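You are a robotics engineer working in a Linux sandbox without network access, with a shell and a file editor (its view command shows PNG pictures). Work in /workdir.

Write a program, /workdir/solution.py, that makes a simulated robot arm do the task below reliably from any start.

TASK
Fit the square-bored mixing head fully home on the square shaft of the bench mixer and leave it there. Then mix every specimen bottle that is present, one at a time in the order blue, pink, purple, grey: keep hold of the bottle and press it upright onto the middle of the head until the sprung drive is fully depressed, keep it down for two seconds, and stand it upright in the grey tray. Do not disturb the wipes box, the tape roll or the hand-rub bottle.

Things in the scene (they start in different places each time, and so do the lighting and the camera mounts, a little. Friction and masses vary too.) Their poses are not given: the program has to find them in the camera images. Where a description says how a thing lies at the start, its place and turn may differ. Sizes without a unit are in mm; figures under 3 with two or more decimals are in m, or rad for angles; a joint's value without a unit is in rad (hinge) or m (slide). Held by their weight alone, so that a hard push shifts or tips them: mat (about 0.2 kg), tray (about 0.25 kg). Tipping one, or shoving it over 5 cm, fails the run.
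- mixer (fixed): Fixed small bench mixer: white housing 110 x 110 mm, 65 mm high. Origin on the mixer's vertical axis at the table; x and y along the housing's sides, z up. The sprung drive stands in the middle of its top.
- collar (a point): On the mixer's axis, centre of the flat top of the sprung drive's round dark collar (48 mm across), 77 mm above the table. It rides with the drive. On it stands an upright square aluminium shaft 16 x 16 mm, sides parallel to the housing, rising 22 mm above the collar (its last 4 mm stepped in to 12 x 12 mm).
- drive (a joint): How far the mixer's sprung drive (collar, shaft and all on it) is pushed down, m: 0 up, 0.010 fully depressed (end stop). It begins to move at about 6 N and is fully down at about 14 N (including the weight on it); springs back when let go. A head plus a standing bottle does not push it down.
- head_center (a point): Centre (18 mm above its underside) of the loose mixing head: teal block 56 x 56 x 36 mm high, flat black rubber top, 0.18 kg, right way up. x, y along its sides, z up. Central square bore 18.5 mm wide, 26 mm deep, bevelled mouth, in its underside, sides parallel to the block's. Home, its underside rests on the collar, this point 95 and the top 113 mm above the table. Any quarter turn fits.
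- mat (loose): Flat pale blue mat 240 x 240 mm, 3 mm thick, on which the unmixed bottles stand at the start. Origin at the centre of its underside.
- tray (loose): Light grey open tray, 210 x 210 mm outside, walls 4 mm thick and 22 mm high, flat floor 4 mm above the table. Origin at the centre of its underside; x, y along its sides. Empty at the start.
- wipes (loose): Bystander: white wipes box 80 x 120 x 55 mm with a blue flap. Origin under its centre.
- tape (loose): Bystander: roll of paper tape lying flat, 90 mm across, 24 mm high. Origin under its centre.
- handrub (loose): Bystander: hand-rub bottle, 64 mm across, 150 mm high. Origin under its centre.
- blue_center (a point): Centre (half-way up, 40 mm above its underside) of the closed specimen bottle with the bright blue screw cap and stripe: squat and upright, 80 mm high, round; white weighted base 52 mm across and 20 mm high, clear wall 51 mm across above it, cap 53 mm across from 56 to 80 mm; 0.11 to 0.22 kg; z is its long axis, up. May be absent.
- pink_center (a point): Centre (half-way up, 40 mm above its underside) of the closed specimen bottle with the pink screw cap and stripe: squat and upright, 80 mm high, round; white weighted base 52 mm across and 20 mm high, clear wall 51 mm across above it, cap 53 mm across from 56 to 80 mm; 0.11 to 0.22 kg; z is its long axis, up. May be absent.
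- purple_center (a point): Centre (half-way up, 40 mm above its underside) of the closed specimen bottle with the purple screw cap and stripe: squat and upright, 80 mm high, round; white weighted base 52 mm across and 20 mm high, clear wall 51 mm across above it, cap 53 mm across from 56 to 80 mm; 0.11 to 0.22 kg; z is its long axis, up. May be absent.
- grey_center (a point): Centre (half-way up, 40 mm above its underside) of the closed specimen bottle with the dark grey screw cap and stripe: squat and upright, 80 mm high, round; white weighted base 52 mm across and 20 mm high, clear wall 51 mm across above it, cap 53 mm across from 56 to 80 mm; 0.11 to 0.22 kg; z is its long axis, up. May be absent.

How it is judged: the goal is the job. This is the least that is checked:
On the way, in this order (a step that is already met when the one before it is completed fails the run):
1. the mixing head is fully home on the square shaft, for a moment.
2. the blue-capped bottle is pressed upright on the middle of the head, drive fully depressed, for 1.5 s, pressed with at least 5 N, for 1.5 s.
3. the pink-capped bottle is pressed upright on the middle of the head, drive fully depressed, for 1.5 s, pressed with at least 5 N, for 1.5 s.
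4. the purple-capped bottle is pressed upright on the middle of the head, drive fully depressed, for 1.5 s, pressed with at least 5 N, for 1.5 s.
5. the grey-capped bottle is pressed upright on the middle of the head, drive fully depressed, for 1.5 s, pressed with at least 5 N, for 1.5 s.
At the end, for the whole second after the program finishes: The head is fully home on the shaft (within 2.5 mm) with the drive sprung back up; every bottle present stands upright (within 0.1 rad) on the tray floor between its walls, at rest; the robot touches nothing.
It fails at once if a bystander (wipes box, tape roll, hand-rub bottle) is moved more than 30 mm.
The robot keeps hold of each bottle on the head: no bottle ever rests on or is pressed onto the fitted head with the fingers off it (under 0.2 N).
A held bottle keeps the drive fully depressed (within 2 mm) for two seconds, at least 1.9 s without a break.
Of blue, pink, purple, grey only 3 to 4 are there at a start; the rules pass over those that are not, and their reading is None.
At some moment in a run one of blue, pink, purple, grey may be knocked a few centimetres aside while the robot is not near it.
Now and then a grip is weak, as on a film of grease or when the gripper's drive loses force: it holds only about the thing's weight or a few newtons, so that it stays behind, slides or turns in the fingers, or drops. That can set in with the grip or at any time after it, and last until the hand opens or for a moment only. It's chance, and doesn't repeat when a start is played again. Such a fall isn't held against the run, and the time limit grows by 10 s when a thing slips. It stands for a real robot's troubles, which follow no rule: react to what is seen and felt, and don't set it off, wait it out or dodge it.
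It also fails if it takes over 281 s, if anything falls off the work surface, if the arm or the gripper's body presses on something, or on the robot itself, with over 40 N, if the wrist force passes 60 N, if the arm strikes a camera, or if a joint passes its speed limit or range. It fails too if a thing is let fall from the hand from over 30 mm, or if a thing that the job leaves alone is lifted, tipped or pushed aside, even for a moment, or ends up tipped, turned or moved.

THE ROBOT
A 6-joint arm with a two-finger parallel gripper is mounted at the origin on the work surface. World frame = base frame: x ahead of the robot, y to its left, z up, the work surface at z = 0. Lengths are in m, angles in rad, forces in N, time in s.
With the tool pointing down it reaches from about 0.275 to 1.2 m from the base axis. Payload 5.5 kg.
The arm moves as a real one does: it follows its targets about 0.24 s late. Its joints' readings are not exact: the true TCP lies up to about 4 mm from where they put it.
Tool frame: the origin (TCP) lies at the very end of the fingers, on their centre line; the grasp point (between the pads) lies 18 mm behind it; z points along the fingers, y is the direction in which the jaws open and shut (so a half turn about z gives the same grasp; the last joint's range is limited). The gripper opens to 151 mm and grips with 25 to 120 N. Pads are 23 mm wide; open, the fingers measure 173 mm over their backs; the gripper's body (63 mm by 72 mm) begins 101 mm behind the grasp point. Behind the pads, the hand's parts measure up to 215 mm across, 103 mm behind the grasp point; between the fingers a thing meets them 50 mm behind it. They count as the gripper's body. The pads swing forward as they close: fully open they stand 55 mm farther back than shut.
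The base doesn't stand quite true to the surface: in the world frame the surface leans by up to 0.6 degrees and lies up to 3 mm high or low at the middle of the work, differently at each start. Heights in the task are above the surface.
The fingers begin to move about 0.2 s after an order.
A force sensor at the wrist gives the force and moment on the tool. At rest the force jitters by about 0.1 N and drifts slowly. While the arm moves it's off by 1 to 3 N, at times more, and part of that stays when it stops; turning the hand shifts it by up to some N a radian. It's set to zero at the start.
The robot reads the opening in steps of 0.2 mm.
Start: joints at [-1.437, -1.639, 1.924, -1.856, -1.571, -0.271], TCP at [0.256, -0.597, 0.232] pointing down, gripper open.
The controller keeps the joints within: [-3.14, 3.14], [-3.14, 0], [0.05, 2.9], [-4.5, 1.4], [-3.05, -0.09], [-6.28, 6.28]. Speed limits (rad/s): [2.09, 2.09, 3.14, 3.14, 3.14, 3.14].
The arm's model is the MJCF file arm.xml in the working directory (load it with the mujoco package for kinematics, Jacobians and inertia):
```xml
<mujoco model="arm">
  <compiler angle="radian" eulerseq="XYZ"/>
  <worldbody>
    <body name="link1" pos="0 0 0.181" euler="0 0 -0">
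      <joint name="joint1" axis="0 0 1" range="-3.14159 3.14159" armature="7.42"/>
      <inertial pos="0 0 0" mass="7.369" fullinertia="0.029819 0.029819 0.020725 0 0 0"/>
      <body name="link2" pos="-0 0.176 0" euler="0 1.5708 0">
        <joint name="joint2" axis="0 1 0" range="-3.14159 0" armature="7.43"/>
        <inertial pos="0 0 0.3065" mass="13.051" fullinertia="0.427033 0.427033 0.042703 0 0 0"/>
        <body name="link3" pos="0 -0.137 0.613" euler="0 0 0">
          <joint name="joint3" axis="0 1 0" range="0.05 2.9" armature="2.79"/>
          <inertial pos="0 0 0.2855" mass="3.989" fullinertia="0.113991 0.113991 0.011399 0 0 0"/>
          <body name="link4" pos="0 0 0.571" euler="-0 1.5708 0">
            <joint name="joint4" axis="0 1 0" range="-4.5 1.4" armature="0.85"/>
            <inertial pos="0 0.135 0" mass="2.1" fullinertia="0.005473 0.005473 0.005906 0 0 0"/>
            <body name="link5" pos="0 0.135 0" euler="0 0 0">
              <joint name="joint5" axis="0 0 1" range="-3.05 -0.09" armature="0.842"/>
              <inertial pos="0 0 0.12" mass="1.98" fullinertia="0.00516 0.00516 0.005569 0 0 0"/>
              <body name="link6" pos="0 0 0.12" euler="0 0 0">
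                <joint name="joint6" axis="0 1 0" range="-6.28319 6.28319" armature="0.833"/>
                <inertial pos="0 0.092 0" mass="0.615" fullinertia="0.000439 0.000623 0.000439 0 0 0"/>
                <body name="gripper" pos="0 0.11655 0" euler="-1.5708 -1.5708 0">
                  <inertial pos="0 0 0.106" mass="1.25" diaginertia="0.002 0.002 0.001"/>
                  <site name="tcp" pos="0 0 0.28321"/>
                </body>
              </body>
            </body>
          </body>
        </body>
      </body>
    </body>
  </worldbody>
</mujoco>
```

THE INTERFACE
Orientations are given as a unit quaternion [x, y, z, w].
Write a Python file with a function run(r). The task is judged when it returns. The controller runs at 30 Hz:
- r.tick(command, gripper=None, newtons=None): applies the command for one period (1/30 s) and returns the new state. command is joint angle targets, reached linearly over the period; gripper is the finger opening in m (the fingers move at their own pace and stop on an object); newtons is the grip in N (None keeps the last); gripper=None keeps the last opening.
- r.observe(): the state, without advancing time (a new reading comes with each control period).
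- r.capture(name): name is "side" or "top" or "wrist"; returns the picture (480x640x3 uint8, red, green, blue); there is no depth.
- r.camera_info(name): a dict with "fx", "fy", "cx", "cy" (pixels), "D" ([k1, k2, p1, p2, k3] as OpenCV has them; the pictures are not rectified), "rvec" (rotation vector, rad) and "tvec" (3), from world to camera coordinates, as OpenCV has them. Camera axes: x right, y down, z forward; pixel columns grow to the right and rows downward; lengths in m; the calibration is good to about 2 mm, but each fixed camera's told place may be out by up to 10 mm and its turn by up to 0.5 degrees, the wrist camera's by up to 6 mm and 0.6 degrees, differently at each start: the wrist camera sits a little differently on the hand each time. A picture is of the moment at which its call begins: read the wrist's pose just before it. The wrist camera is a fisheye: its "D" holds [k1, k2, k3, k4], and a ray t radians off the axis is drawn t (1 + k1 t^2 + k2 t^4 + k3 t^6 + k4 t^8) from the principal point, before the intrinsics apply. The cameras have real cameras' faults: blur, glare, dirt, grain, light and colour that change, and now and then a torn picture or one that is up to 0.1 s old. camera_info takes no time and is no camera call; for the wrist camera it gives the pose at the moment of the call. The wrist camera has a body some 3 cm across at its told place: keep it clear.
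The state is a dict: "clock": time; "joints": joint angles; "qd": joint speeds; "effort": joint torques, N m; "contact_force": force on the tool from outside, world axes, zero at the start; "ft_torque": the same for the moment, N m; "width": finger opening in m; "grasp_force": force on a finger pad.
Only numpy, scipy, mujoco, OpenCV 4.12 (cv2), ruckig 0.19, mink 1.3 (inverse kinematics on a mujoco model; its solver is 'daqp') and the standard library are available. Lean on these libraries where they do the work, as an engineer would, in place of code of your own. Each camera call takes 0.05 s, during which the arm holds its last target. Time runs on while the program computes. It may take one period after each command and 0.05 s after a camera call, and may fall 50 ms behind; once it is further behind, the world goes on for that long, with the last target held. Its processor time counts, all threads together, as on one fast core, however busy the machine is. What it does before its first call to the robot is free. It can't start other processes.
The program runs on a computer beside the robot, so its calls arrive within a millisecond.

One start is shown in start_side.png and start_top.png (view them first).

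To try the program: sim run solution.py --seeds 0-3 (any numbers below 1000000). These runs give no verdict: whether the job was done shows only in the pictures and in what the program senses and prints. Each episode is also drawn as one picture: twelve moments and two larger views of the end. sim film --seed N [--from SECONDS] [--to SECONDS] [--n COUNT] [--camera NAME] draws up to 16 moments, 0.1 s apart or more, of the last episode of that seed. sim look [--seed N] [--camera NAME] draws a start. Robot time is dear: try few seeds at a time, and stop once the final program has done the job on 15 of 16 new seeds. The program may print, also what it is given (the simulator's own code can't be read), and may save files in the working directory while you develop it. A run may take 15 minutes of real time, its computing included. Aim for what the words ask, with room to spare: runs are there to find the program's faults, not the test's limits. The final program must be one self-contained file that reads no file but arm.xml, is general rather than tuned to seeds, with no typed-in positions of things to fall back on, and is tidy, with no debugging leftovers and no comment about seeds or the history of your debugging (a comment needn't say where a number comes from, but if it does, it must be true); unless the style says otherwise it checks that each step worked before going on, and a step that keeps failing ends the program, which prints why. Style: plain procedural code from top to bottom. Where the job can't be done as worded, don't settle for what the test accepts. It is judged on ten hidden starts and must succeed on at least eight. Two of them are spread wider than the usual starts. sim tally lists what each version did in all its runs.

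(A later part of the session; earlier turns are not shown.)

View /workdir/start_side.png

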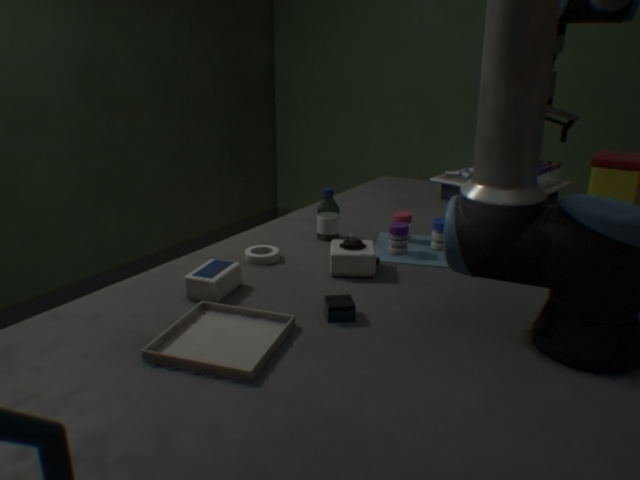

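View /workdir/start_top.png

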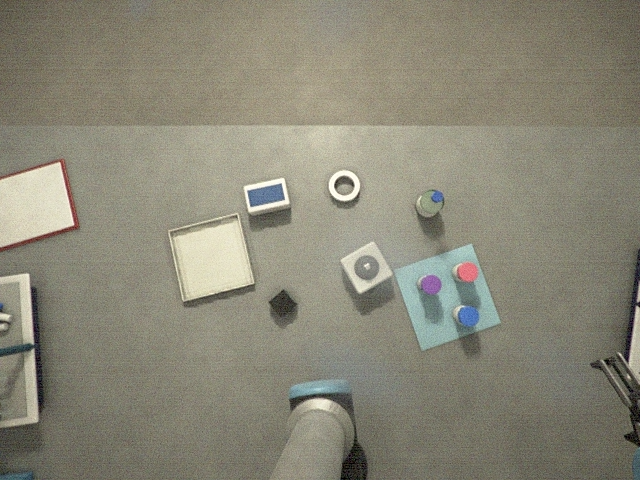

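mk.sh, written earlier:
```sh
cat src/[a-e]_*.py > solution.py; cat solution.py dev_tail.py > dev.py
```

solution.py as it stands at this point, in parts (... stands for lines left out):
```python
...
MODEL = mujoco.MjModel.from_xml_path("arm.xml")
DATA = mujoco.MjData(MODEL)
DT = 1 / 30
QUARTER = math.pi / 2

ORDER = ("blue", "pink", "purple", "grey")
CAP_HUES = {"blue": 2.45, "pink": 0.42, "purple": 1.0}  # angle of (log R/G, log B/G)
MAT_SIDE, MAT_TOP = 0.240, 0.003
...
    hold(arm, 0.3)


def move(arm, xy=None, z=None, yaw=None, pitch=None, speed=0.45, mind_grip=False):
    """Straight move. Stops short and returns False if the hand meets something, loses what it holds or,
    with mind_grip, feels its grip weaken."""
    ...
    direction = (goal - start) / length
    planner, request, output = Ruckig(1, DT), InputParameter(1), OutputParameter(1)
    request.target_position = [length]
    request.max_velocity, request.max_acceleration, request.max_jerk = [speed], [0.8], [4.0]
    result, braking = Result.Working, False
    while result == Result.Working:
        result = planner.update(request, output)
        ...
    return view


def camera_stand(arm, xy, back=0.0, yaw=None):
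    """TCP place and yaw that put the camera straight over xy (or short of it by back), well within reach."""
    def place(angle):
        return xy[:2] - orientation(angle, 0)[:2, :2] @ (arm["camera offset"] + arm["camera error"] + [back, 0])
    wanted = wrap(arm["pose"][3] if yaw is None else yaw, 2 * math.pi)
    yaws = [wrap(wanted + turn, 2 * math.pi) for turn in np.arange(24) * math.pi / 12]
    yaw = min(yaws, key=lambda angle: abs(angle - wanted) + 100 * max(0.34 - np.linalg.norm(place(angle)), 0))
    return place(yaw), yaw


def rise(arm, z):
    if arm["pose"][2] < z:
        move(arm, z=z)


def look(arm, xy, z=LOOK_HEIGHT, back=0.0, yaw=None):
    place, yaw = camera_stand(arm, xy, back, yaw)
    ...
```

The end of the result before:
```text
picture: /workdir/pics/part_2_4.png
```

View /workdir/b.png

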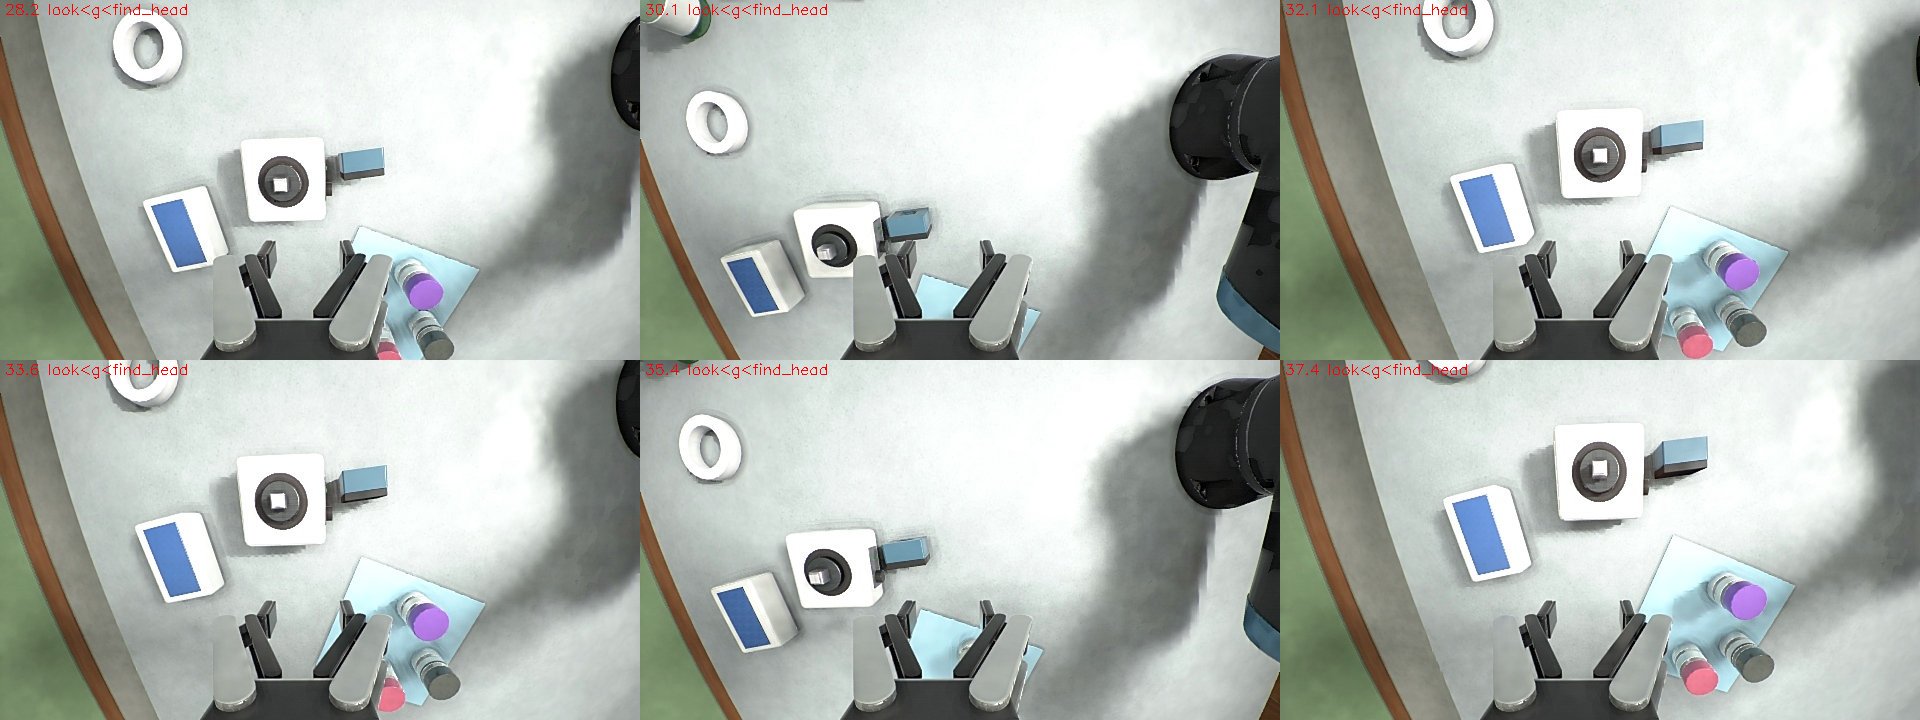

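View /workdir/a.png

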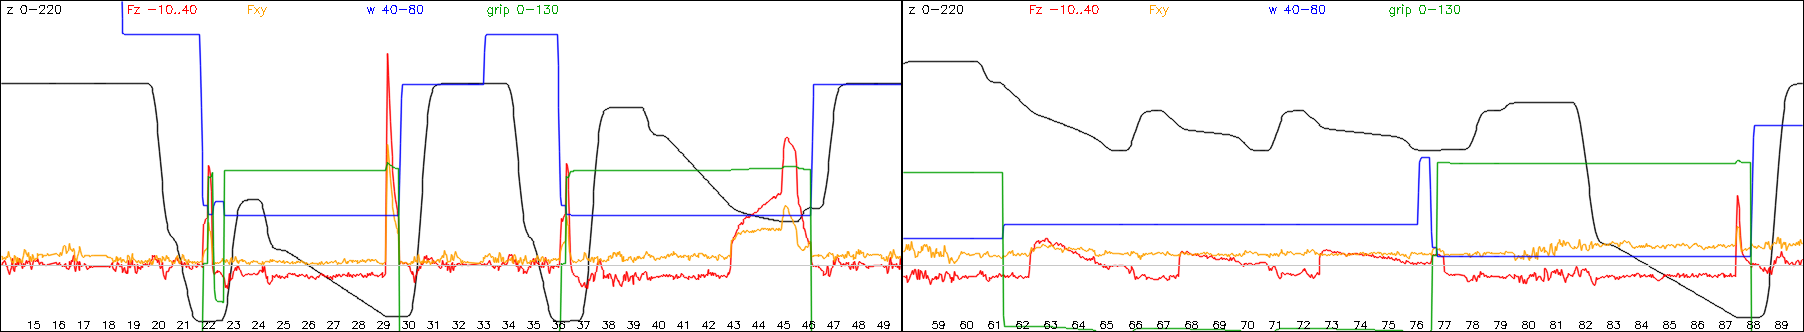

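```bash
cd /workdir; python - <<'E'
s=open('src/c_motion.py').read()
s=s.replace('''def move(arm, xy''','''def top_speed(arm, goal, length):
    """The speed along a straight move that keeps every joint well under its limit."""
    joints, worst = arm["joints"], 1e-9
    for pose in np.linspace(arm["pose"], goal, 11)[1:]:
        before, joints = joints, inverse(joints, pose)
        worst = max(worst, np.max(np.abs(joints - before) / JOINT_SPEEDS))
    return 0.65 * length / 10 / worst


def move(arm, xy''')
s=s.replace('''    request.max_velocity, request.max_acceleration, request.max_jerk = [speed], [0.8], [4.0]
''','''    request.max_velocity = [min(speed, top_speed(arm, goal, length))]
    request.max_acceleration, request.max_jerk = [0.8], [4.0]
''')
open('src/c_motion.py','w').write(s)
s=open('src/a_head.py').read()
s=s.replace("QUARTER = math.pi / 2\n","QUARTER = math.pi / 2\nJOINT_SPEEDS = np.array([2.09, 2.09, 3.14, 3.14, 3.14, 3.14])\n")
open('src/a_head.py','w').write(s)
s=open('src/d_task.py').read()
a=s.index('def camera_stand'); b=s.index('def rise')
s=s[:a]+'''def camera_stand(arm, xy, back=0.0, yaw=None):
    """TCP place and yaw that put the camera straight over xy, or short of it by back.

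    The yaw is the one asked for, unless that takes the hand close to the base or far out to a side.
    """
    wanted = wrap(arm["pose"][3] if yaw is None else yaw, 2 * math.pi)
    yaws = wrap(wanted + np.arange(24) * math.pi / 12, 2 * math.pi)
    offset = arm["camera offset"] + arm["camera error"] + [back, 0]
    places = np.array([xy[:2] - orientation(angle, 0)[:2, :2] @ offset for angle in yaws])
    outside = np.maximum(0.33 - places[:, 0], 0) + np.maximum(np.abs(places[:, 1]) - 0.55, 0)
    best = np.argmin(np.abs(yaws - wanted) + 100 * outside)
    return places[best], yaws[best]


'''+s[b:]
open('src/d_task.py','w').write(s)
E
sh mk.sh; awk 'length>120{print FILENAME": "FNR}' solution.py; wc -l solution.py; sed -n 1,330p solution.py
```

```bash
cd /workdir; sed -n '330,$p' solution.py | head -c 29000
```

```text
1115 solution.py
"""Fit the mixing head on the bench mixer, mix each specimen bottle on it and stand it in the tray.

The overhead camera gives the rough layout, the wrist camera measures each thing from straight
above, and every contact is made by feel. A pose is [x, y, z, yaw, pitch] of the TCP, where pitch
turns the hand about the line between its pads and 0 points straight down. Units: m, rad, N, s.
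"""
import math

import cv2
import mujoco
import numpy as np
from ruckig import ControlInterface, InputParameter, OutputParameter, Result, Ruckig
from scipy.interpolate import CubicSpline
from scipy.optimize import least_squares
from scipy.spatial import cKDTree

cv2.setNumThreads(1)
MODEL = mujoco.MjModel.from_xml_path("arm.xml")
DATA = mujoco.MjData(MODEL)
DT = 1 / 30
QUARTER = math.pi / 2
JOINT_SPEEDS = np.array([2.09, 2.09, 3.14, 3.14, 3.14, 3.14])

ORDER = ("blue", "pink", "purple", "grey")
CAP_HUES = {"blue": 2.45, "pink": 0.42, "purple": 1.0}  # angle of (log R/G, log B/G)
MAT_SIDE, MAT_TOP = 0.240, 0.003
TRAY_SIDE, TRAY_FLOOR, TRAY_RIM = 0.210, 0.004, 0.022
HOUSING_SIDE, HOUSING_TOP, RING_RADIUS = 0.110, 0.065, 0.034
COLLAR_TOP, SHAFT_TOP, DRIVE_TRAVEL = 0.077, 0.099, 0.010
HEAD_SIDE, HEAD_HEIGHT = 0.056, 0.036
HEAD_TOP = COLLAR_TOP + HEAD_HEIGHT
CAP_RADIUS, CAP_HEIGHT, BOTTLE_HEIGHT = 0.0265, 0.024, 0.080
HANDRUB_RADIUS, HANDRUB_TOP = 0.032, 0.150

FINGER_ROW = 245           # the hand fills the wrist picture below this row
SLIDE_PER_PIXEL = 0.0035   # sliding of a held bottle that moves it one pixel in the wrist picture
LEAD = 3                   # periods by which the joint targets run ahead of the path
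FINGER_LINK = 0.080        # the pads swing on links of about this length
PAD_CENTRE = 0.018         # grasp point behind the fingertips
LIGHT_GRIP, GRIP = 25, 60
HEAD_GRIP_HEIGHT = 0.011   # grip heights: the fingertips above the underside of the held thing
BOTTLE_GRIP_HEIGHT = 0.041
LOW_GRIP_HEIGHT = 0.012
LOOK_HEIGHT = 0.165        # TCP height at which the open hand clears everything on the bench
SEARCH_HEIGHT = 0.240      # the same with a bottle standing on the head
CARRY_SPEED = 0.25
LEAN = math.pi / 4         # pitch of the hand, one way and then the other, to stand a bottle up
PRESS_FORCE, PRESS_TIME = 22, 2.4
ATTEMPTS = 4


# ---------------------------------------------------------------- pictures

def heading(angle):
    """Unit vector(s) in the plane."""
    return np.stack([np.cos(angle), np.sin(angle)], -1)


def wrap(angle, period):
    return (angle + period / 2) % period - period / 2


def distance(a, b):
    return np.linalg.norm(np.asarray(a)[..., :2] - np.asarray(b)[..., :2], axis=-1)


def take_view(r, camera, frames=3):
    """A picture with its camera model. The median of a few frames drops torn ones and grain."""
    info = r.camera_info(camera)
    image = np.median([r.capture(camera) for _ in range(frames)], axis=0).astype(np.float32)
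    log = np.log(image + 12)
    bench = np.median(log[40:300:4, 80:560:4].reshape(-1, 3), axis=0)
    rotation = cv2.Rodrigues(np.array(info["rvec"], float))[0]
    return {"image": log - bench, "fisheye": camera == "wrist", "D": info["D"],
            "focal": np.array([info["fx"], info["fy"]]), "centre": np.array([info["cx"], info["cy"]]),
            "rotation": rotation, "position": -rotation.T @ np.array(info["tvec"])}


def project(view, points):
    ray = (points - view["position"]) @ view["rotation"].T
    k = view["D"]
    if view["fisheye"]:
        radial = np.maximum(np.hypot(ray[..., 0], ray[..., 1]), 1e-9)
        angle = np.arctan2(radial, ray[..., 2])
        plane = ray[..., :2] * (angle * np.polyval([*k[::-1], 1], angle ** 2) / radial)[..., None]
    else:
        plane = ray[..., :2] / ray[..., 2:]
        plane = plane * np.polyval([k[4], k[1], k[0], 1], (plane ** 2).sum(-1))[..., None]
    return plane * view["focal"] + view["centre"]


def at_height(xy, z):
    return np.concatenate([xy, np.full(xy.shape[:-1] + (1,), z)], -1)


def sample(view, points):
    """Log colour, relative to the bench, seen towards each of a 2-d array of world points."""
    pixels = project(view, points).astype(np.float32)
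    return cv2.remap(view["image"], pixels, None, cv2.INTER_LINEAR, borderMode=cv2.BORDER_REPLICATE)


def plan_view(view, centre, half, z, step):
    """The picture redrawn to scale on the level plane z, and the place of each of its cells."""
    counts = np.round(np.broadcast_to(half, 2) / step)
    axes = [c + np.arange(-n, n + 1) * step for c, n in zip(centre, counts)]
    grid = np.stack(np.meshgrid(*axes), -1)
    return sample(view, at_height(grid, z)), grid


def edge_kernel(outward, band, where):
    """Filter that gives the mean just inside an edge less the mean just outside it."""
    kernel = -outward * np.exp(-(outward / band) ** 2) * where
    inside, outside = np.maximum(kernel, 0), np.maximum(-kernel, 0)
    return (inside / inside.sum() - outside / outside.sum()).astype(np.float32)


def kernel_cells(reach):
    span = np.arange(-int(reach), int(reach) + 1)
    return np.stack(np.meshgrid(span, span), -1)


def square_scores(feature, side, band, turns=12):
    """For each cell, how well a square of high values is centred there, and its best yaw."""
    cells = kernel_cells(0.75 * side + band + 2)
    yaws = np.arange(turns) * QUARTER / turns
    scores = []
    for yaw in yaws:
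        sides = [cv2.filter2D(feature, -1, edge_kernel(cells @ heading(a) - side / 2, band,
                                                       np.abs(cells @ heading(a + QUARTER)) < 0.42 * side))
                 for a in yaw + QUARTER * np.arange(4)]
        scores.append(np.tensordot([0.5, 0.3, 0.1, 0.1], np.sort(sides, 0), 1))
    return np.max(scores, 0), yaws[np.argmax(scores, 0)]


def disc_contrasts(feature, radius, band):
    """For each cell, the inside-less-outside contrast on eight arcs of a circle round it."""
    cells = kernel_cells(radius + 3 * band)
    radial = np.linalg.norm(cells, axis=-1)
    return np.array([cv2.filter2D(feature, -1, edge_kernel(radial - radius, band, cells @ heading(a) > 0.9 * radial))
                     for a in np.arange(8) * QUARTER / 2])


def peaks(score, grid, count=1, apart=0.05):
    """Indices of the highest cells that lie apart from each other."""
    score = score.copy()
    found = []
    for _ in range(count):
        found.append(np.unravel_index(np.argmax(score), score.shape))
        score[distance(grid, grid[found[-1]]) < apart] = -np.inf
    return found


def best_square(feature, grid, side, band, allowed=True):
    step = distance(grid[0, 0], grid[0, 1])
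    score, yaw = square_scores(feature, side / step, band / step)
    cell = peaks(np.where(allowed, score, -np.inf), grid)[0]
    return np.append(grid[cell], yaw[cell])


def outline(shape, square, count=64):
    """Points and outward normals round a square or a circle; shape is [x, y, yaw, half size]."""
    if not square:
        normals = heading(np.arange(count) * 2 * math.pi / count)
        return shape[:2] + shape[3] * normals, normals
    angles = shape[2] + QUARTER * np.repeat(np.arange(4), count // 4)
    along = np.tile(np.linspace(-0.8, 0.8, count // 4), 4)[:, None]
    return shape[:2] + shape[3] * (heading(angles) + along * heading(angles + QUARTER)), heading(angles)


def fit_outline(view, shape, z, square, sign, depth=0.0):
    """Fit a level square or circle to the edges near it; returns it and the share of it that lies on an edge.

    sign is 1 for brighter inside, -1 for darker, 0 for either. With a depth, the thing's sides look
    like its top, so that where they face the camera its outline is their lower edge.
    """
    shape = np.array(shape, float)
    for reach in (0.006, 0.004, 0.003):
        points, normals = outline(shape, square)
        facing = ((view["position"][:2] - points) * normals).sum(1) > 0
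        offsets = np.linspace(-reach - 0.0008, reach + 0.0008, round(reach / 0.0001) + 9)
        probes = at_height(points[:, None] + offsets[:, None] * normals[:, None], z)
        probes[facing, :, 2] -= depth
        profile = np.exp(sample(view, probes))
        fall = profile[:, :-8] - profile[:, 8:]
        strength = sign * fall.mean(-1) if sign else np.linalg.norm(fall, axis=-1) / math.sqrt(3)
        edges = points + offsets[4:-4][strength.argmax(1), None] * normals
        seen = strength.max(1) > 0.02

        def misfit(trial):
            points, normals = outline(trial, square)
            return ((edges - points) * normals).sum(1)

        start = shape
        shape = least_squares(lambda s: np.append(misfit(s) * seen, 1e-4 * (s - start)), start,
                              loss="cauchy", f_scale=0.0005, x_scale=[1, 1, 20, 1], max_nfev=20).x
    return shape, np.mean(seen & (np.abs(misfit(shape)) < 0.0012))


# ---------------------------------------------------------------- finding things

def ring_scores(plan, step):
    """For each cell, how well the dark ring on the mixer's white top is centred there."""
    return -disc_contrasts(plan.mean(-1), RING_RADIUS / step, 2).max(0)


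def head_candidates(view, centre, half, z, step, others, count):
    """Rough [x, y, yaw] of the darkest head-sized squares that are clear of the other things."""
    plan, grid = plan_view(view, centre, half, z, step)
    score, yaw = square_scores(-plan.mean(-1), HEAD_SIDE / step, 2, 9)
    score[covered(view, grid, z, others)] = -np.inf
    return [np.append(grid[cell], yaw[cell]) for cell in peaks(score, grid, count)]


def survey(view):
    """The rough layout of the bench from the overhead picture."""
    centre, half, step = (0.59, 0.0), (0.39, 0.7), 0.004
    plan, grid = plan_view(view, centre, half, HOUSING_TOP, step)
    housing, yaw = square_scores(plan.mean(-1), HOUSING_SIDE / step, 2)
    cell = peaks(np.minimum(housing, ring_scores(plan, step)), grid)[0]
    scene = {"mixer": np.append(grid[cell], yaw[cell])}

    plan, grid = plan_view(view, centre, half, MAT_TOP, step)
    cyan = np.clip(plan[..., 1:].mean(-1) - plan[..., 0], -0.05, 0.3)
    score, yaw = square_scores(cyan, MAT_SIDE / step, 2.5)
    cell = peaks(score + 0.5 * cv2.blur(cyan, (45, 45)), grid)[0]
    scene["mat"] = np.append(grid[cell], yaw[cell])
    free = (distance(grid, scene["mat"]) > 0.15) & (distance(grid, scene["mixer"]) > 0.08) & (abs(grid[..., 1]) < 0.58)

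    plan, grid = plan_view(view, centre, half, TRAY_RIM / 2, step)
    scene["tray"] = best_square(plan.mean(-1), grid, TRAY_SIDE - 0.012, 0.016,
                                free & (distance(grid, scene["mixer"]) > 0.14))
    free &= distance(grid, scene["tray"]) > 0.12

    plan, grid = plan_view(view, centre, half, 0.024, step)
    light = plan.mean(-1)
    roll = np.minimum(disc_contrasts(light, 0.045 / step, 2).mean(0), -disc_contrasts(light, 0.028 / step, 2).max(0))
    scene["tape"] = grid[peaks(np.where(free, roll, -np.inf), grid)[0]]

    for name, z, size in (("wipes", 0.055, 15), ("handrub", HANDRUB_TOP, 5)):
        plan, grid = plan_view(view, centre, half, z, step)
        blue = plan[..., 2] - plan[..., :2].mean(-1)
        blue = cv2.blur(blue, (size, size)) - cv2.blur(blue, (3 * size, 3 * size))
        if name == "wipes":
            blue = np.minimum(blue, cv2.blur(plan[..., 2], (25, 25)) - cv2.blur(plan[..., 2], (45, 45)))
        free &= (distance(grid, scene["mat"]) > 0.17) & (distance(grid, (0, 0)) > 0.4)
        scene[name] = grid[peaks(np.where(free, blue, -np.inf), grid)[0]]
        free &= distance(grid, scene[name]) > 0.1

    others = fixtures(scene) + [(scene["mat"], 0.14, MAT_TOP)]
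    scene["head guesses"] = head_candidates(view, centre, (0.33, 0.56), HEAD_HEIGHT, step, others, 3)
    return scene


def fixtures(scene):
    """(place, radius, height) of the things that are not to be taken for the head or a bottle."""
    return [(scene["mixer"], 0.055, HOUSING_TOP), (scene["mixer"], 0.04, HEAD_TOP), (scene["tape"], 0.045, 0.024),
            (scene["wipes"], 0.05, 0.055), (scene["handrub"], 0.04, 0.1), (scene["handrub"], 0.03, HANDRUB_TOP)]


def covered(view, grid, z, things):
    """The cells of a plan view at height z that show the top of one of the things or lie within it."""
    mask = np.zeros(grid.shape[:2], bool)
    eye = view["position"]
    for place, radius, top in things:
        scale = (eye[2] - z) / (eye[2] - top)
        mask |= distance(grid, place) < radius
        if top > z:
            mask |= distance(grid, eye[:2] + scale * (place[:2] - eye[:2])) < scale * radius
    return mask


def cap_colour(face):
    """Name of the cap that shows these log colours, judged where glare is least; None if in doubt."""
    face = face.reshape(-1, 3)
    colour = np.median(face[face.sum(1) <= np.median(face.sum(1))], axis=0)
    red, blue = colour[0] - colour[1], colour[2] - colour[1]
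    if math.hypot(red, blue) < 0.15:
        return "grey" if math.hypot(red, blue) < 0.13 and colour.mean() < 0.18 else None
    for name, hue in CAP_HUES.items():
        if abs(math.atan2(blue, red) - hue) < (0.55 if name == "blue" else 0.25):
            return name
    return None


def standing_caps(view, centre, half, base, others, known):
    """Place of each colour's cap, for bottles that stand upright at the height base.

    A cap of doubtful colour counts as the bottle that is known to stand there.
    """
    step, z = 0.002, base + BOTTLE_HEIGHT
    plan, grid = plan_view(view, centre, half, z, step)
    contrast = np.sort(np.linalg.norm(disc_contrasts(plan, CAP_RADIUS / step, 1.2), axis=-1), axis=0)
    spread = np.sqrt(np.maximum(cv2.blur(plan ** 2, (15, 15)) - cv2.blur(plan, (15, 15)) ** 2, 0).sum(-1))
    score = contrast[:6].mean(0) - 2 * spread
    score[covered(view, grid, z, others) | (project(view, at_height(grid, z))[..., 1] > FINGER_ROW)] = -np.inf
    caps = []
    for cell in peaks(score, grid, 8, 0.04):
        shape, quality = max((fit_outline(view, [*grid[cell], 0, CAP_RADIUS], z, False, 0, depth)
                              for depth in (0, CAP_HEIGHT)), key=lambda fit: fit[1])
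        colour = (cap_colour(plan_view(view, shape[:2], 0.015, z, step)[0])
                  or next((name for name, place in known.items() if distance(place, shape) < 0.015), None))
        if colour and quality > 0.67 and 0.9 < shape[3] / CAP_RADIUS < 1.07:
            caps.append((quality, colour, shape[:2]))
    return {colour: place for _, colour, place in sorted(caps, key=lambda cap: cap[0])}


def mean_over(feature, footprint):
    return cv2.filter2D(feature.astype(np.float32), -1, (footprint / footprint.sum()).astype(np.float32))


def correlation(feature, pattern, footprint):
    """Normalised correlation of a pattern with the feature, within the footprint."""
    pattern = (pattern - pattern[footprint].mean()) / pattern[footprint].std() * footprint / footprint.sum()
    variance = np.maximum(mean_over(feature ** 2, footprint) - mean_over(feature, footprint) ** 2, 0)
    return cv2.filter2D(feature, -1, pattern.astype(np.float32)) / np.sqrt(variance + 1e-4)


def lying_bottle(view, colour, centre, half, others):
    """[x, y, yaw from base to cap] of the best match for a bottle on its side, or None if it is poor."""
    z = 0.044
    step, turn = (0.003, 10) if half > 0.1 else (0.002, 5)
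    plan, grid = plan_view(view, centre, half, z, step)
    light = plan.mean(-1)
    detail = light - cv2.GaussianBlur(light, (0, 0), 0.008 / step)
    slope = np.stack(np.gradient(light)[::-1], -1)
    chroma = cv2.blur(plan[..., ::2] - plan[..., 1:2], (3, 3))
    if colour == "grey":
        capped = np.linalg.norm(chroma, axis=-1) < 0.16
    else:
        capped = chroma @ heading(CAP_HUES[colour]) > 0.12 + 2 * np.abs(chroma @ heading(CAP_HUES[colour] + QUARTER))
```

```text
        capped = chroma @ heading(CAP_HUES[colour]) > 0.12 + 2 * np.abs(chroma @ heading(CAP_HUES[colour] + QUARTER))
    hidden = covered(view, grid, z, others) | (project(view, at_height(grid, z))[..., 1] > FINGER_ROW)
    cells = kernel_cells(0.048 / step) * step * 1000
    yaws = np.radians(np.arange(0, 360, turn))
    scores = []
    for yaw in yaws:
        along, sideways = cells @ heading(yaw), cells @ heading(yaw + QUARTER)
        across = np.abs(sideways)
        # Brightness by mm from the centre: white base, clear wall, white label, clear wall, cap.
        bands = np.interp(along, [-22, -18, -14, -10, 3, 9, 14, 18], [1, 0.5, 0.5, 1, 1, 0.4, 0.4, 0])
        parts = [correlation(feature, bands, (along > start) & (along < end) & (across < 18))
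                 for feature, start, end in ((detail, -36, 2), (light, -10, 38), (light, -38, 38))]
        cap_share = mean_over(capped & ~hidden, (along > 17) & (along < 39) & (across < 25))
        flank = cv2.dilate(np.tanh(np.abs(slope @ heading(yaw + QUARTER)) / (25 * step)), np.ones((3, 3)))
        flanks = [mean_over(flank, (np.abs(along) < 38) & (np.abs(sideways - side) < 2)) for side in (-25, 25)]
        scores.append((np.min(parts, 0) + np.mean(parts, 0)) / 2 * cap_share * np.sqrt(np.abs(flanks[0] * flanks[1])))
    score = np.max(scores, 0)
    cell = peaks(score, grid)[0]
    if score[cell] < (0.5 if colour == "grey" else 0.3):
        return None
    return np.append(grid[cell], yaws[np.argmax(scores, 0)[cell]])


def fit_tray(view, guess):
    """[x, y, yaw] of the tray's rim in a wrist picture, or the guess if it does not show well."""
    def fit(start):
        shape, quality = fit_outline(view, [*start[:3], TRAY_SIDE / 2], TRAY_RIM, True, 1)
        return quality - 30 * abs(shape[3] - TRAY_SIDE / 2), shape[:3]

    plan, grid = plan_view(view, guess[:2], 0.18, TRAY_RIM / 2, 0.003)
    rough = best_square(plan.mean(-1), grid, TRAY_SIDE - 0.012, 0.012, distance(grid, guess) < 0.04)
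    first = max(fit(guess), fit(rough), key=lambda result: result[0])[1]
    # The edge of the floor runs close inside the rim and may catch a side, so try shifted starts too.
    shifts = [np.zeros(2), *(0.008 * heading(first[2] + QUARTER * np.arange(4)))]
    merit, tray = max((fit(first + [*shift, 0]) for shift in shifts), key=lambda result: result[0])
    return tray if merit > 0.5 else guess


# ---------------------------------------------------------------- moving

def orientation(yaw, pitch):
    c, s, cp, sp = math.cos(yaw), math.sin(yaw), math.cos(pitch), math.sin(pitch)
    return np.array([[c, s, 0], [s, -c, 0], [0, 0, -1]]) @ np.array([[cp, 0, sp], [0, 1, 0], [-sp, 0, cp]])


def forward(joints):
    DATA.qpos[:] = joints
    mujoco.mj_kinematics(MODEL, DATA)
    return DATA.site_xpos[0].copy(), DATA.site_xmat[0].reshape(3, 3).copy()


def inverse(joints, pose):
    joints, jacobian, goal = joints.copy(), np.zeros((6, 6)), orientation(*pose[3:])
    for _ in range(20):
        position, rotation = forward(joints)
        error = np.append(pose[:3] - position, cv2.Rodrigues(goal @ rotation.T)[0])
        if np.abs(error).max() < 1e-6:
            break
        mujoco.mj_comPos(MODEL, DATA)
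        mujoco.mj_jacSite(MODEL, DATA, jacobian[:3], jacobian[3:], 0)
        joints += np.linalg.solve(jacobian, error)
    return joints


def tcp(arm):
    return forward(arm["state"]["joints"])[0]


def step(arm, pose, gripper=None, newtons=None):
    """One control period towards pose. The target leads a little to offset the arm's lag."""
    joints = inverse(arm["joints"], pose)
    arm["state"] = arm["r"].tick(joints + LEAD * (joints - arm["joints"]), gripper, newtons)
    arm["joints"], arm["pose"] = joints, np.array(pose, float)
    weak = arm["held width"] is not None and arm["state"]["grasp_force"] < 0.75 * GRIP
    arm["weak time"] = arm["weak time"] + DT if weak else 0.0


def hold(arm, seconds):
    """Stay put; returns the mean wrist force over the last few periods."""
    forces = []
    for _ in range(max(round(seconds / DT), 1)):
        step(arm, arm["pose"])
        forces.append(arm["state"]["contact_force"])
    return np.mean(forces[-4:], axis=0)


def lost_hold(arm):
    """True once the fingers have closed past the thing they were holding."""
    return arm["held width"] is not None and arm["state"]["width"] < arm["held width"] - 0.005


def weak_grip(arm):
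    return arm["weak time"] > 0.2


def halt(arm):
    """Stop at once where the arm is."""
    arm["pose"][:3] = tcp(arm)
    arm["joints"] = inverse(arm["joints"], arm["pose"])
    hold(arm, 0.3)


def top_speed(arm, goal, length):
    """The speed along a straight move that keeps every joint well under its limit."""
    joints, worst = arm["joints"], 1e-9
    for pose in np.linspace(arm["pose"], goal, 11)[1:]:
        before, joints = joints, inverse(joints, pose)
        worst = max(worst, np.max(np.abs(joints - before) / JOINT_SPEEDS))
    return 0.65 * length / 10 / worst


def move(arm, xy=None, z=None, yaw=None, pitch=None, speed=0.45, mind_grip=False):
    """Straight move. Stops short and returns False if the hand meets something, loses what it holds or,
    with mind_grip, feels its grip weaken."""
    start, start_force, holding = arm["pose"].copy(), arm["state"]["contact_force"], not lost_hold(arm)
    goal = start.copy()
    for index, value in ((slice(2), None if xy is None else xy[:2]), (2, z), (3, yaw), (4, pitch)):
        if value is not None:
            goal[index] = value
    length = max(np.linalg.norm((goal - start) * [1, 1, 1, 0.25, 0.45]), 1e-5)
    direction = (goal - start) / length
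    planner, request, output = Ruckig(1, DT), InputParameter(1), OutputParameter(1)
    request.target_position = [length]
    request.max_velocity = [min(speed, top_speed(arm, goal, length))]
    request.max_acceleration, request.max_jerk = [0.8], [4.0]
    result, braking = Result.Working, False
    while result == Result.Working:
        result = planner.update(request, output)
        output.pass_to_input(request)
        step(arm, start + output.new_position[0] * direction)
        force = arm["state"]["contact_force"]
        blocked = min(-force @ direction[:3], (start_force - force) @ direction[:3]) > 15
        if blocked or (holding and lost_hold(arm)):
            halt(arm)
            return False
        if mind_grip and weak_grip(arm) and not braking:
            request.control_interface, braking = ControlInterface.Velocity, True
    return not braking


def set_fingers(arm, width, newtons=None):
    """Order an opening and wait until the fingers have stopped."""
    step(arm, arm["pose"], width, newtons)
    hold(arm, 0.3)
    for _ in range(20):
        before = arm["state"]["width"]
        hold(arm, 0.1)
        if abs(arm["state"]["width"] - before) < 0.0005:
            break


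def pad_setback(width):
    """How far behind the TCP the fingertips stand at an opening."""
    return FINGER_LINK - math.sqrt(FINGER_LINK ** 2 - (width / 2) ** 2)


def comply(arm, tare, sink):
    """One period of sinking at a given speed while yielding to sideways forces. Returns the upward force."""
    force = arm["state"]["contact_force"] - tare
    sideways = force[:2] - np.clip(force[:2], -2.5, 2.5)
    step(arm, arm["pose"] + DT * np.array([*np.clip(0.0003 * sideways, -0.004, 0.004), -sink, 0, 0]))
    return arm["state"]["contact_force"][2] - tare[2]


def feel_down(arm, tare, force, floor, speed):
    """Sink until the tool is pushed back with force. False if floor is reached or the hold is lost first."""
    upward = arm["state"]["contact_force"][2] - tare[2]
    while upward < force:
        if arm["pose"][2] < floor or lost_hold(arm):
            hold(arm, DT)
            return False
        upward = comply(arm, tare, speed if upward < 2.5 else np.clip(0.0005 * (force - upward), 0.002, speed))
    return True


def bear_on(arm, tare, force, seconds):
    """Hold the upward force at a value for a while. Returns the least force felt."""
    forces = [arm["state"]["contact_force"][2] - tare[2]]
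    for _ in range(round(seconds / DT)):
        forces.append(comply(arm, tare, np.clip(0.00012 * (force - forces[-1]), -0.003, 0.003)))
    return min(forces)


# ---------------------------------------------------------------- keeping clear

def obstacle_points(scene, skip=None):
    """Points on the sides and tops of everything that stands on the bench, but for the bottle named skip."""
    solids = [([*scene["mixer"], HOUSING_SIDE / 2 + 0.004], True, HOUSING_TOP),
              ([*scene["mixer"], HEAD_SIDE / 2], True, HEAD_TOP),
              ([*scene["tray"], TRAY_SIDE / 2], True, TRAY_RIM),
              ([*scene["tape"], 0, 0.05], False, 0.024),
              ([*scene["wipes"], 0, 0.075], False, 0.055),
              ([*scene["wipes"], 0, 0.035], False, 0.055),
              ([*scene["handrub"], 0, HANDRUB_RADIUS + 0.01], False, HANDRUB_TOP)]
    solids += [([*place, 0, CAP_RADIUS], False, MAT_TOP + BOTTLE_HEIGHT)
               for colour, place in scene["bottles"].items() if colour != skip]
    return np.vstack([at_height(outline(np.array(shape), square, 48)[0], z)
                      for shape, square, top in solids for z in np.arange(top, 0, -0.02)])


def clearance(points, pose, width):
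    """Least distance from the points to the hand: pads, finger links, body and camera as boxes."""
    local = (points - pose[:3]) @ orientation(*pose[3:])
    local[:, 1] = np.abs(local[:, 1])
    tip, half = -pad_setback(width), width / 2
    boxes = (((-0.012, half, tip - 0.05), (0.012, half + 0.012, tip)),
             ((-0.02, 0, -0.13), (0.02, half + 0.032, tip - 0.05)),
             ((-0.04, 0, -0.3), (0.04, 0.045, -0.115)),
             ((0, 0, -0.245), (0.115, 0.035, -0.2)))
    return min(np.linalg.norm(local - np.clip(local, low, high), axis=1).min() for low, high in boxes)


def clearest_yaw(arm, points, xy, z, size, yaws, favoured=None):
    """Of the given yaws, one that needs little turning and leaves room for the hand, open round size, at xy, z."""
    def merit(yaw):
        room = clearance(points, np.array([*xy[:2], z, yaw, 0]), size + 0.02)
        skew = 0 if favoured is None else abs(wrap(yaw - favoured, math.pi))
        return min(room, 0.018) - 0.001 * abs(yaw - arm["pose"][3]) - 0.008 * skew
    return max((wrap(yaw, 2 * math.pi) for yaw in yaws), key=merit)


def square_coordinates(square, xy):
    """xy along the sides of a square [x, y, yaw], from its centre."""
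    return (xy[..., :2] - square[:2]) @ heading(square[2] + np.array([0, QUARTER])).T


def free_places(scene, points):
    """Places within the work area where a thing can stand flat with room round it."""
    known = np.array([scene[name][:2] for name in ("mat", "tray", "mixer")])
    xs = np.arange(known[:, 0].min() - 0.12, known[:, 0].max() + 0.05, 0.02)
    ys = np.arange(known[:, 1].min() - 0.08, known[:, 1].max() + 0.08, 0.02)
    places = np.stack(np.meshgrid(xs, ys), -1).reshape(-1, 2)
    off_mat_edge = np.abs(np.abs(square_coordinates(scene["mat"], places)).max(1) - MAT_SIDE / 2) > 0.045
    roomy = cKDTree(points[:, :2]).query(places)[0] > 0.055
    return places[off_mat_edge & roomy & (np.linalg.norm(places, axis=1) > 0.37)]


def carry_height(points, start, end):
    """Height at which the underside of a carried thing, and the hand above it, clear the way."""
    gap = cKDTree(np.linspace(start[:2], end[:2], 60)).query(points[:, :2])[0]
    below_thing, below_hand = points[gap < 0.045, 2], points[gap < 0.09, 2] - 0.04
    return np.concatenate([below_thing, below_hand, [0]]).max() + 0.03


# ---------------------------------------------------------------- looking with the wrist camera

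def wrist_view(arm):
    hold(arm, 0.4)
    view = take_view(arm["r"], "wrist")
    view["position"] += orientation(*arm["pose"][3:])[:, :2] @ arm["camera error"]
    return view


def camera_stand(arm, xy, back=0.0, yaw=None):
    """TCP place and yaw that put the camera straight over xy, or short of it by back.

    The yaw is the one asked for, unless that takes the hand close to the base or far out to a side.
    """
    wanted = wrap(arm["pose"][3] if yaw is None else yaw, 2 * math.pi)
    yaws = wrap(wanted + np.arange(24) * math.pi / 12, 2 * math.pi)
    offset = arm["camera offset"] + arm["camera error"] + [back, 0]
    places = np.array([xy[:2] - orientation(angle, 0)[:2, :2] @ offset for angle in yaws])
    outside = np.maximum(0.33 - places[:, 0], 0) + np.maximum(np.abs(places[:, 1]) - 0.55, 0)
    best = np.argmin(np.abs(yaws - wanted) + 100 * outside)
    return places[best], yaws[best]


def rise(arm, z):
    if arm["pose"][2] < z:
        move(arm, z=z)


def look(arm, xy, z=LOOK_HEIGHT, back=0.0, yaw=None):
    place, yaw = camera_stand(arm, xy, back, yaw)
    rise(arm, min(z, LOOK_HEIGHT))
    if not move(arm, place, z, yaw):
        raise RuntimeError("the hand met something on its way")
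    return wrist_view(arm)


def measure_mixer(arm, scene):
    """Find the mixer's axis and yaw. Seeing it from all round also gives the camera's mounting error."""
    rows, centres, yaws = [], [], []
    first = -1 if arm["pose"][3] < 0 else 1
    for attempt in range(ATTEMPTS):
        for turn in first * (-1) ** attempt * (np.array([2.1, 0, -2.1]) + 0.3 * attempt):
            view = look(arm, scene["mixer"], back=0.015 * attempt, yaw=turn)
            plan, grid = plan_view(view, scene["mixer"][:2], 0.09, HOUSING_TOP, 0.002)
            rough = grid[peaks(ring_scores(plan, 0.002), grid)[0]]
            ring, quality = fit_outline(view, [*rough, 0, RING_RADIUS], HOUSING_TOP, False, -1)
            if quality < 0.7 or abs(ring[3] - RING_RADIUS) > 0.003:
                continue
            rows.append(np.hstack([np.eye(2), -orientation(arm["pose"][3], 0)[:2, :2]]))
            centres.append(ring[:2])
            housing, quality = max((fit_outline(view, [*ring[:2], yaw, HOUSING_SIDE / 2], HOUSING_TOP, True, 1)
                                    for yaw in scene["mixer"][2] + np.arange(6) * QUARTER / 6), key=lambda fit: fit[1])
            if quality > 0.5:
                yaws.append(housing[2])
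        if len(rows) >= 3 and yaws:
            solution = np.linalg.lstsq(np.vstack(rows), np.hstack(centres))[0]
            if np.abs(np.vstack(rows) @ solution - np.hstack(centres)).max() < 0.001:
                yaw = yaws[0] + np.median(wrap(np.array(yaws) - yaws[0], QUARTER))
                scene["mixer"] = np.append(solution[:2], yaw)
                arm["camera error"] = arm["camera error"] + solution[2:]
                return
            rows, centres = [], []
    raise RuntimeError("the mixer could not be measured")


def see_head(scene, view, near):
    """[x, y, yaw] of the head and the height it rests at, if it shows the right way up close to near."""
    on_mixer = distance(near, scene["mixer"]) < 0.03
    for base in (COLLAR_TOP, SHAFT_TOP) if on_mixer else (0,):
        z = base + HEAD_HEIGHT
        for rough in head_candidates(view, near[:2], 0.11, z, 0.002, [] if on_mixer else fixtures(scene), 3):
            shape, quality = fit_outline(view, [*rough, HEAD_SIDE / 2], z, True, -1, HEAD_HEIGHT)
            if quality > 0.7 and abs(2 * shape[3] / HEAD_SIDE - 1) < 0.045:
                return shape[:3], base
    return None, 0


def find_head(arm, scene):
    """Look at each likely place from straight above, then a little askew in case of glare."""
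    for back in (0, 0.05):
        for near in scene["head guesses"]:
            for _ in range(2):
                view = look(arm, near, back=back)
                near, base = see_head(scene, view, near)
                if near is None:
                    break
                if distance(near, view["position"]) < back + 0.025:
                    note_bottles(scene, view, near, 0.15)
                    return near, base
    raise RuntimeError("the head is not to be seen the right way up")


def note_bottles(scene, view, centre, half):
    seen = standing_caps(view, centre[:2], half, MAT_TOP, fixtures(scene), scene["bottles"])
    scene["bottles"].update(seen)
    return seen


def list_bottles(arm, scene):
    """Look over the mat; unless all four show, once more from another side."""
    for attempt in range(ATTEMPTS):
        back, turn = (0.1, 1.6) if attempt else (0.05, 0)
        view = look(arm, scene["mat"], SEARCH_HEIGHT, back, arm["pose"][3] + turn)
        note_bottles(scene, view, scene["mat"], 0.2)
        if len(scene["bottles"]) >= (3 if attempt else 4):
            return
    raise RuntimeError("fewer than three bottles are to be seen")


def spot_bottle(arm, scene, colour, near, turn, wide):
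    """One look for a bottle: its place, the height it rests at, its yaw if it lies, and how far off the camera is."""
    by_mixer = scene["upset"] and distance(near, scene["mixer"]) < 0.1
    view = look(arm, near, SEARCH_HEIGHT if wide or by_mixer else LOOK_HEIGHT, yaw=arm["pose"][3] + turn)
    on_head = standing_caps(view, scene["mixer"][:2], 0.06, HEAD_TOP, [], {}) if by_mixer else {}
    standing = note_bottles(scene, view, near, 0.26 if wide else 0.16)
    if colour in on_head and distance(on_head[colour], scene["mixer"]) < 0.035:
        place, base, yaw = on_head[colour], HEAD_TOP, None
    elif colour in standing:
        place, base, yaw = standing[colour], MAT_TOP, None
    else:
        others = fixtures(scene) + [(xy, CAP_RADIUS, BOTTLE_HEIGHT) for xy in standing.values()]
        lying = lying_bottle(view, colour, near[:2], 0.26 if wide else 0.1, others) if scene["upset"] else None
        if lying is None:
            return None
        place, base, yaw = lying[:2], MAT_TOP, lying[2]
    return place, base, yaw, distance(place, view["position"])


def find_bottle(arm, scene, colour):
    """Search for a bottle, first where it last was, and confirm it from straight above."""
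    last = scene["bottles"][colour]
    stations = [(last, 0), (last, 2.5)] + [(scene[name], 0) for name in ("mixer", "tray", "mat", "wipes", "handrub")]
    for index, (near, turn) in enumerate(stations):
        found = spot_bottle(arm, scene, colour, near, turn, index > 0)
        if found is not None and found[3] > 0.03:
            good_enough = found[2] is None and found[3] < 0.12
            found = spot_bottle(arm, scene, colour, found[0], 0, False) or (found if good_enough else None)
        if found is not None:
            return found[:3]
    return None


def in_tray(scene, place):
    return np.abs(square_coordinates(scene["tray"], place)).max() < TRAY_SIDE / 2 - CAP_RADIUS + 0.002


def inspect_tray(scene, view):
    """Update the tray's pose and the bottles in it; returns the colours that stand between its walls."""
    scene["tray"] = fit_tray(view, scene["tray"])
    return {colour for colour, place in note_bottles(scene, view, scene["tray"], 0.15).items() if in_tray(scene, place)}


def slope_patch(view, pixel, rows):
    slope = np.tanh(cv2.Sobel(cv2.GaussianBlur(view["image"], (0, 0), 0.7), -1, 0, 1) / 0.4)
    return cv2.getRectSubPix(slope, (25, rows), tuple(pixel))


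def remember_hold(arm):
    """The patch of the wrist picture, and its place, that shows the held bottle's label and the side of its cap."""
    view = wrist_view(arm)
    underside = arm["grip height"] - pad_setback(2 * CAP_RADIUS)
    edge = [CAP_RADIUS, 0, underside - BOTTLE_HEIGHT + CAP_HEIGHT]
    pixel = project(view, tcp(arm) + orientation(*arm["pose"][3:]) @ edge)
    profile = cv2.getRectSubPix(view["image"], (9, 20), tuple(pixel)).mean(1).min(-1)
    pixel[1] += np.argmax(np.correlate(profile, [1] * 4 + [-1] * 4)) - 2
    return pixel, slope_patch(view, pixel, 25)


def slide_in_hand(arm, remembered):
    """How far the held bottle has clearly slid since remember_hold, else 0. Turning shows as sliding too."""
    pixel, patch = remembered
    match = cv2.matchTemplate(slope_patch(wrist_view(arm), pixel, 45), patch, cv2.TM_CCOEFF_NORMED)[:, 0]
    if match.max() < max(match[10] + 0.15, 0.5):
        return 0.0
    shifts = np.linspace(-10, 10, 201)
    return SLIDE_PER_PIXEL * abs(shifts[np.argmax(CubicSpline(np.arange(-10, 11), match)(shifts))])


# ---------------------------------------------------------------- handling

def tcp_height(arm, base):
    """TCP height at which the held thing's underside is at base."""
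    return base + arm["grip height"] - pad_setback(arm["held width"])


def close_on(arm, size):
    """Close lightly, ease off the surface (the pads swing forward) and tighten. True if size is between the pads."""
    arm["held width"] = None
    set_fingers(arm, 0, LIGHT_GRIP)
    step(arm, arm["pose"], 0, GRIP)
    move(arm, z=arm["pose"][2] + 0.001)
    hold(arm, 0.15)
    arm["held width"] = arm["state"]["width"]
    return size - 0.006 < arm["held width"] < 1.2 * size


def grasp(arm, points, xy, yaw, base, grip_height, size, by_feel=False):
    """Come down round a thing of the given size and close on it; by feel where there is little room."""
    z = base + grip_height - pad_setback(size)
    roomy = clearance(points, np.array([*xy[:2], z, yaw, 0]), size + 0.02) > 0.004
    step(arm, arm["pose"], size + (0.02 if roomy else 0.01), GRIP)
    if not (move(arm, xy, yaw=yaw) and move(arm, z=max(z + 0.055, base if roomy else 0.095))):
        return False
    if roomy and not by_feel:
        if not move(arm, z=z, speed=0.08):
            return False
    else:
        feel_down(arm, hold(arm, 0.4), 4, z - 0.006, 0.02)
        halt(arm)
        if arm["pose"][2] > z + 0.018:
            return False
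        move(arm, z=arm["pose"][2] + 0.006)
    arm["grip height"] = grip_height
    return close_on(arm, size)


def release(arm):
    """Open the fingers a little and leave straight up."""
    width = arm["state"]["width"] + (0 if arm["held width"] is None else 0.016)
    arm["held width"] = None
    set_fingers(arm, max(width, 2 * CAP_RADIUS + 0.01), GRIP)
    rise(arm, max(LOOK_HEIGHT, min(arm["pose"][2] + 0.08, SEARCH_HEIGHT)))
    if arm["pose"][4]:
        move(arm, pitch=0, speed=CARRY_SPEED)


def carry(arm, points, xy, yaw, mind_grip=True):
    """Lift the held thing clear of what is in the way and take it over xy. False if that was cut short."""
    z = max(tcp_height(arm, carry_height(points, arm["pose"], xy)), arm["pose"][2])
    return (move(arm, z=z, speed=CARRY_SPEED, mind_grip=mind_grip)
            and move(arm, xy, yaw=yaw, speed=CARRY_SPEED, mind_grip=mind_grip))


def lower_onto(arm, z, slack):
    """Lower the held thing by feel; it should land with the TCP at z, or up to slack higher if it has slid."""
    if not move(arm, z=min(z + 0.015 + slack, arm["pose"][2]), speed=0.15):
        return False
    tare = hold(arm, 0.4)
    landed = feel_down(arm, tare, 3.5, z - 0.015, 0.011)
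    halt(arm)
    return (landed or weak_grip(arm)) and not lost_hold(arm)


def set_aside(arm, scene, points, origin, size):
    """Put a badly held thing down at the nearest free place, or where it came from, to be gripped afresh."""
    if arm["held width"] is None or lost_hold(arm):
        return
    place, yaw = arm["pose"][:2], arm["pose"][3]
    if origin is None or distance(place, origin) > 0.005:
        places = free_places(scene, points)
        place = places[np.argmin(distance(places, arm["pose"]))]
        yaw = clearest_yaw(arm, points, place, tcp_height(arm, 0), size, yaw + np.arange(12) * math.pi / 6)
        if not carry(arm, points, place, yaw, mind_grip=False):
            return
    lower_onto(arm, tcp_height(arm, MAT_TOP), 0.03)


# ---------------------------------------------------------------- the head

def seat_head(arm):
    """Push the held head down the shaft and on to the drive's end stop: 'home', 'stuck' or 'slipped'."""
    end_stop = tcp_height(arm, COLLAR_TOP - DRIVE_TRAVEL)
    move(arm, z=tcp_height(arm, SHAFT_TOP + 0.025), speed=0.15)
    tare = hold(arm, 0.4)
    if not feel_down(arm, tare, PRESS_FORCE - 4, end_stop - 0.009, 0.018):
        return "slipped"
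    bear_on(arm, tare, PRESS_FORCE, 0.4)
    short = tcp(arm)[2] - end_stop
    move(arm, z=arm["pose"][2] + DRIVE_TRAVEL, speed=0.04)
    return "home" if short < 0.008 else "stuck"


def head_is_on(arm, scene):
    """True if the head is seen centred on the mixer, square to it and at the height of home."""
    for back, turn in ((0, 0), (0.04, 1.6)):
        view = look(arm, scene["mixer"], back=back, yaw=arm["pose"][3] + turn)
        shape, quality = fit_outline(view, [*scene["mixer"], HEAD_SIDE / 2], HEAD_TOP, True, -1)
        if (quality > 0.5 and distance(shape, scene["mixer"]) < 0.004
                and abs(shape[2] - scene["mixer"][2]) < 0.2 and abs(2 * shape[3] / HEAD_SIDE - 1) < 0.045):
            return True
    return False


def fit_head(arm, scene):
    for _ in range(ATTEMPTS):
        head, base = find_head(arm, scene)
        points = obstacle_points(scene)
        round_mixer = points[distance(points, scene["mixer"]) > 0.09]
        near_head = round_mixer if base else points
        yaw = clearest_yaw(arm, near_head, head, base + 0.005, HEAD_SIDE, head[2] + QUARTER * np.arange(4))
        outcome = "missed"
        if grasp(arm, near_head, head, yaw, base, HEAD_GRIP_HEIGHT, HEAD_SIDE):
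            yaw = clearest_yaw(arm, round_mixer, scene["mixer"], COLLAR_TOP, HEAD_SIDE,
                               scene["mixer"][2] + QUARTER * np.arange(4))
            outcome = seat_head(arm) if carry(arm, points, scene["mixer"], yaw) else "weak grip"
            if outcome in ("stuck", "weak grip"):
                set_aside(arm, scene, points, None if base else head, HEAD_SIDE)
        outcome = "dropped" if lost_hold(arm) else outcome
        scene["head guesses"] = [arm["pose"][:2].copy(), head, scene["mixer"]]
        release(arm)
        if outcome == "home" and head_is_on(arm, scene):
            print(f"head: home at {arm['state']['clock']:.0f} s")
            return
        print(f"head: not fitted yet ({outcome})")
    raise RuntimeError("the head could not be fitted")


# ---------------------------------------------------------------- the bottles

def press_bottle(arm, tare, floor):
    """Press the held bottle on the head; True once the drive has been felt at its end stop for PRESS_TIME."""
    if not feel_down(arm, tare, 3, floor, 0.018):
        return False
    touch = tcp(arm)[2]
    for _ in range(ATTEMPTS):
        if not feel_down(arm, tare, PRESS_FORCE - 3, floor, 0.018):
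            return False
        if bear_on(arm, tare, PRESS_FORCE, PRESS_TIME) > PRESS_FORCE - 6:
            return touch - tcp(arm)[2] > DRIVE_TRAVEL - 0.004
    return False


def note_grip_height(arm, base):
    """The held bottle is known to stand at base: allow for the fingers having slid along it."""
    slid = tcp(arm)[2] - tcp_height(arm, base)
    if abs(slid) > 0.007:
        arm["grip height"] += slid


def lift_off_head(arm, tare, floor):
    """Take the bottle off the head and see that it comes along. True if it is still held as before."""
    for attempt in range(3):
        remembered = remember_hold(arm)
        if not move(arm, z=tcp_height(arm, HEAD_TOP + 0.025), speed=0.06):
            return False
        slide = slide_in_hand(arm, remembered)
        if slide < 0.018:
            return attempt == 0 and slide < 0.005
        print("the bottle stays behind on the head: " + ("gripping it afresh" if attempt else "holding it lower"))
        move(arm, z=tcp_height(arm, HEAD_TOP + 0.02))
        feel_down(arm, tare, 6, floor, 0.02)
        note_grip_height(arm, HEAD_TOP)
        if attempt:
            set_fingers(arm, 2 * CAP_RADIUS + 0.008)
            close_on(arm, 2 * CAP_RADIUS)
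    return False


def mix_bottle(arm, scene, colour):
    """With the bottle over the head: press it and take it off again. True if it is mixed and still well held."""
    floor = tcp_height(arm, HEAD_TOP) - arm["grip height"] + LOW_GRIP_HEIGHT
    if not move(arm, z=tcp_height(arm, HEAD_TOP + 0.016), speed=0.15):
        return False
    tare = hold(arm, 0.3)
    pressed = press_bottle(arm, tare, floor)
    if pressed:
        scene["mixed"].append(colour)
    if lost_hold(arm):
        return False
    note_grip_height(arm, HEAD_TOP - (DRIVE_TRAVEL if pressed else 0))
    return lift_off_head(arm, tare, floor) and pressed


def free_slot(scene, colour):
    """A place in the tray towards a corner and well away from the other bottles."""
    span = np.linspace(-0.05, 0.05, 9)
    offsets = np.stack(np.meshgrid(span, span), -1).reshape(-1, 2)
    places = scene["tray"][:2] + offsets @ heading(scene["tray"][2] + np.array([0, QUARTER]))
    room = np.min([np.full(len(places), 0.09)]
                  + [distance(places, other) for name, other in scene["bottles"].items() if name != colour], axis=0)
    return places[np.argmax(room + 0.1 * np.linalg.norm(offsets, axis=1) + 0.001 * distance(places, scene["mixer"]))]


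def stand_in_tray(arm, scene, colour):
    """Carry the held bottle
```

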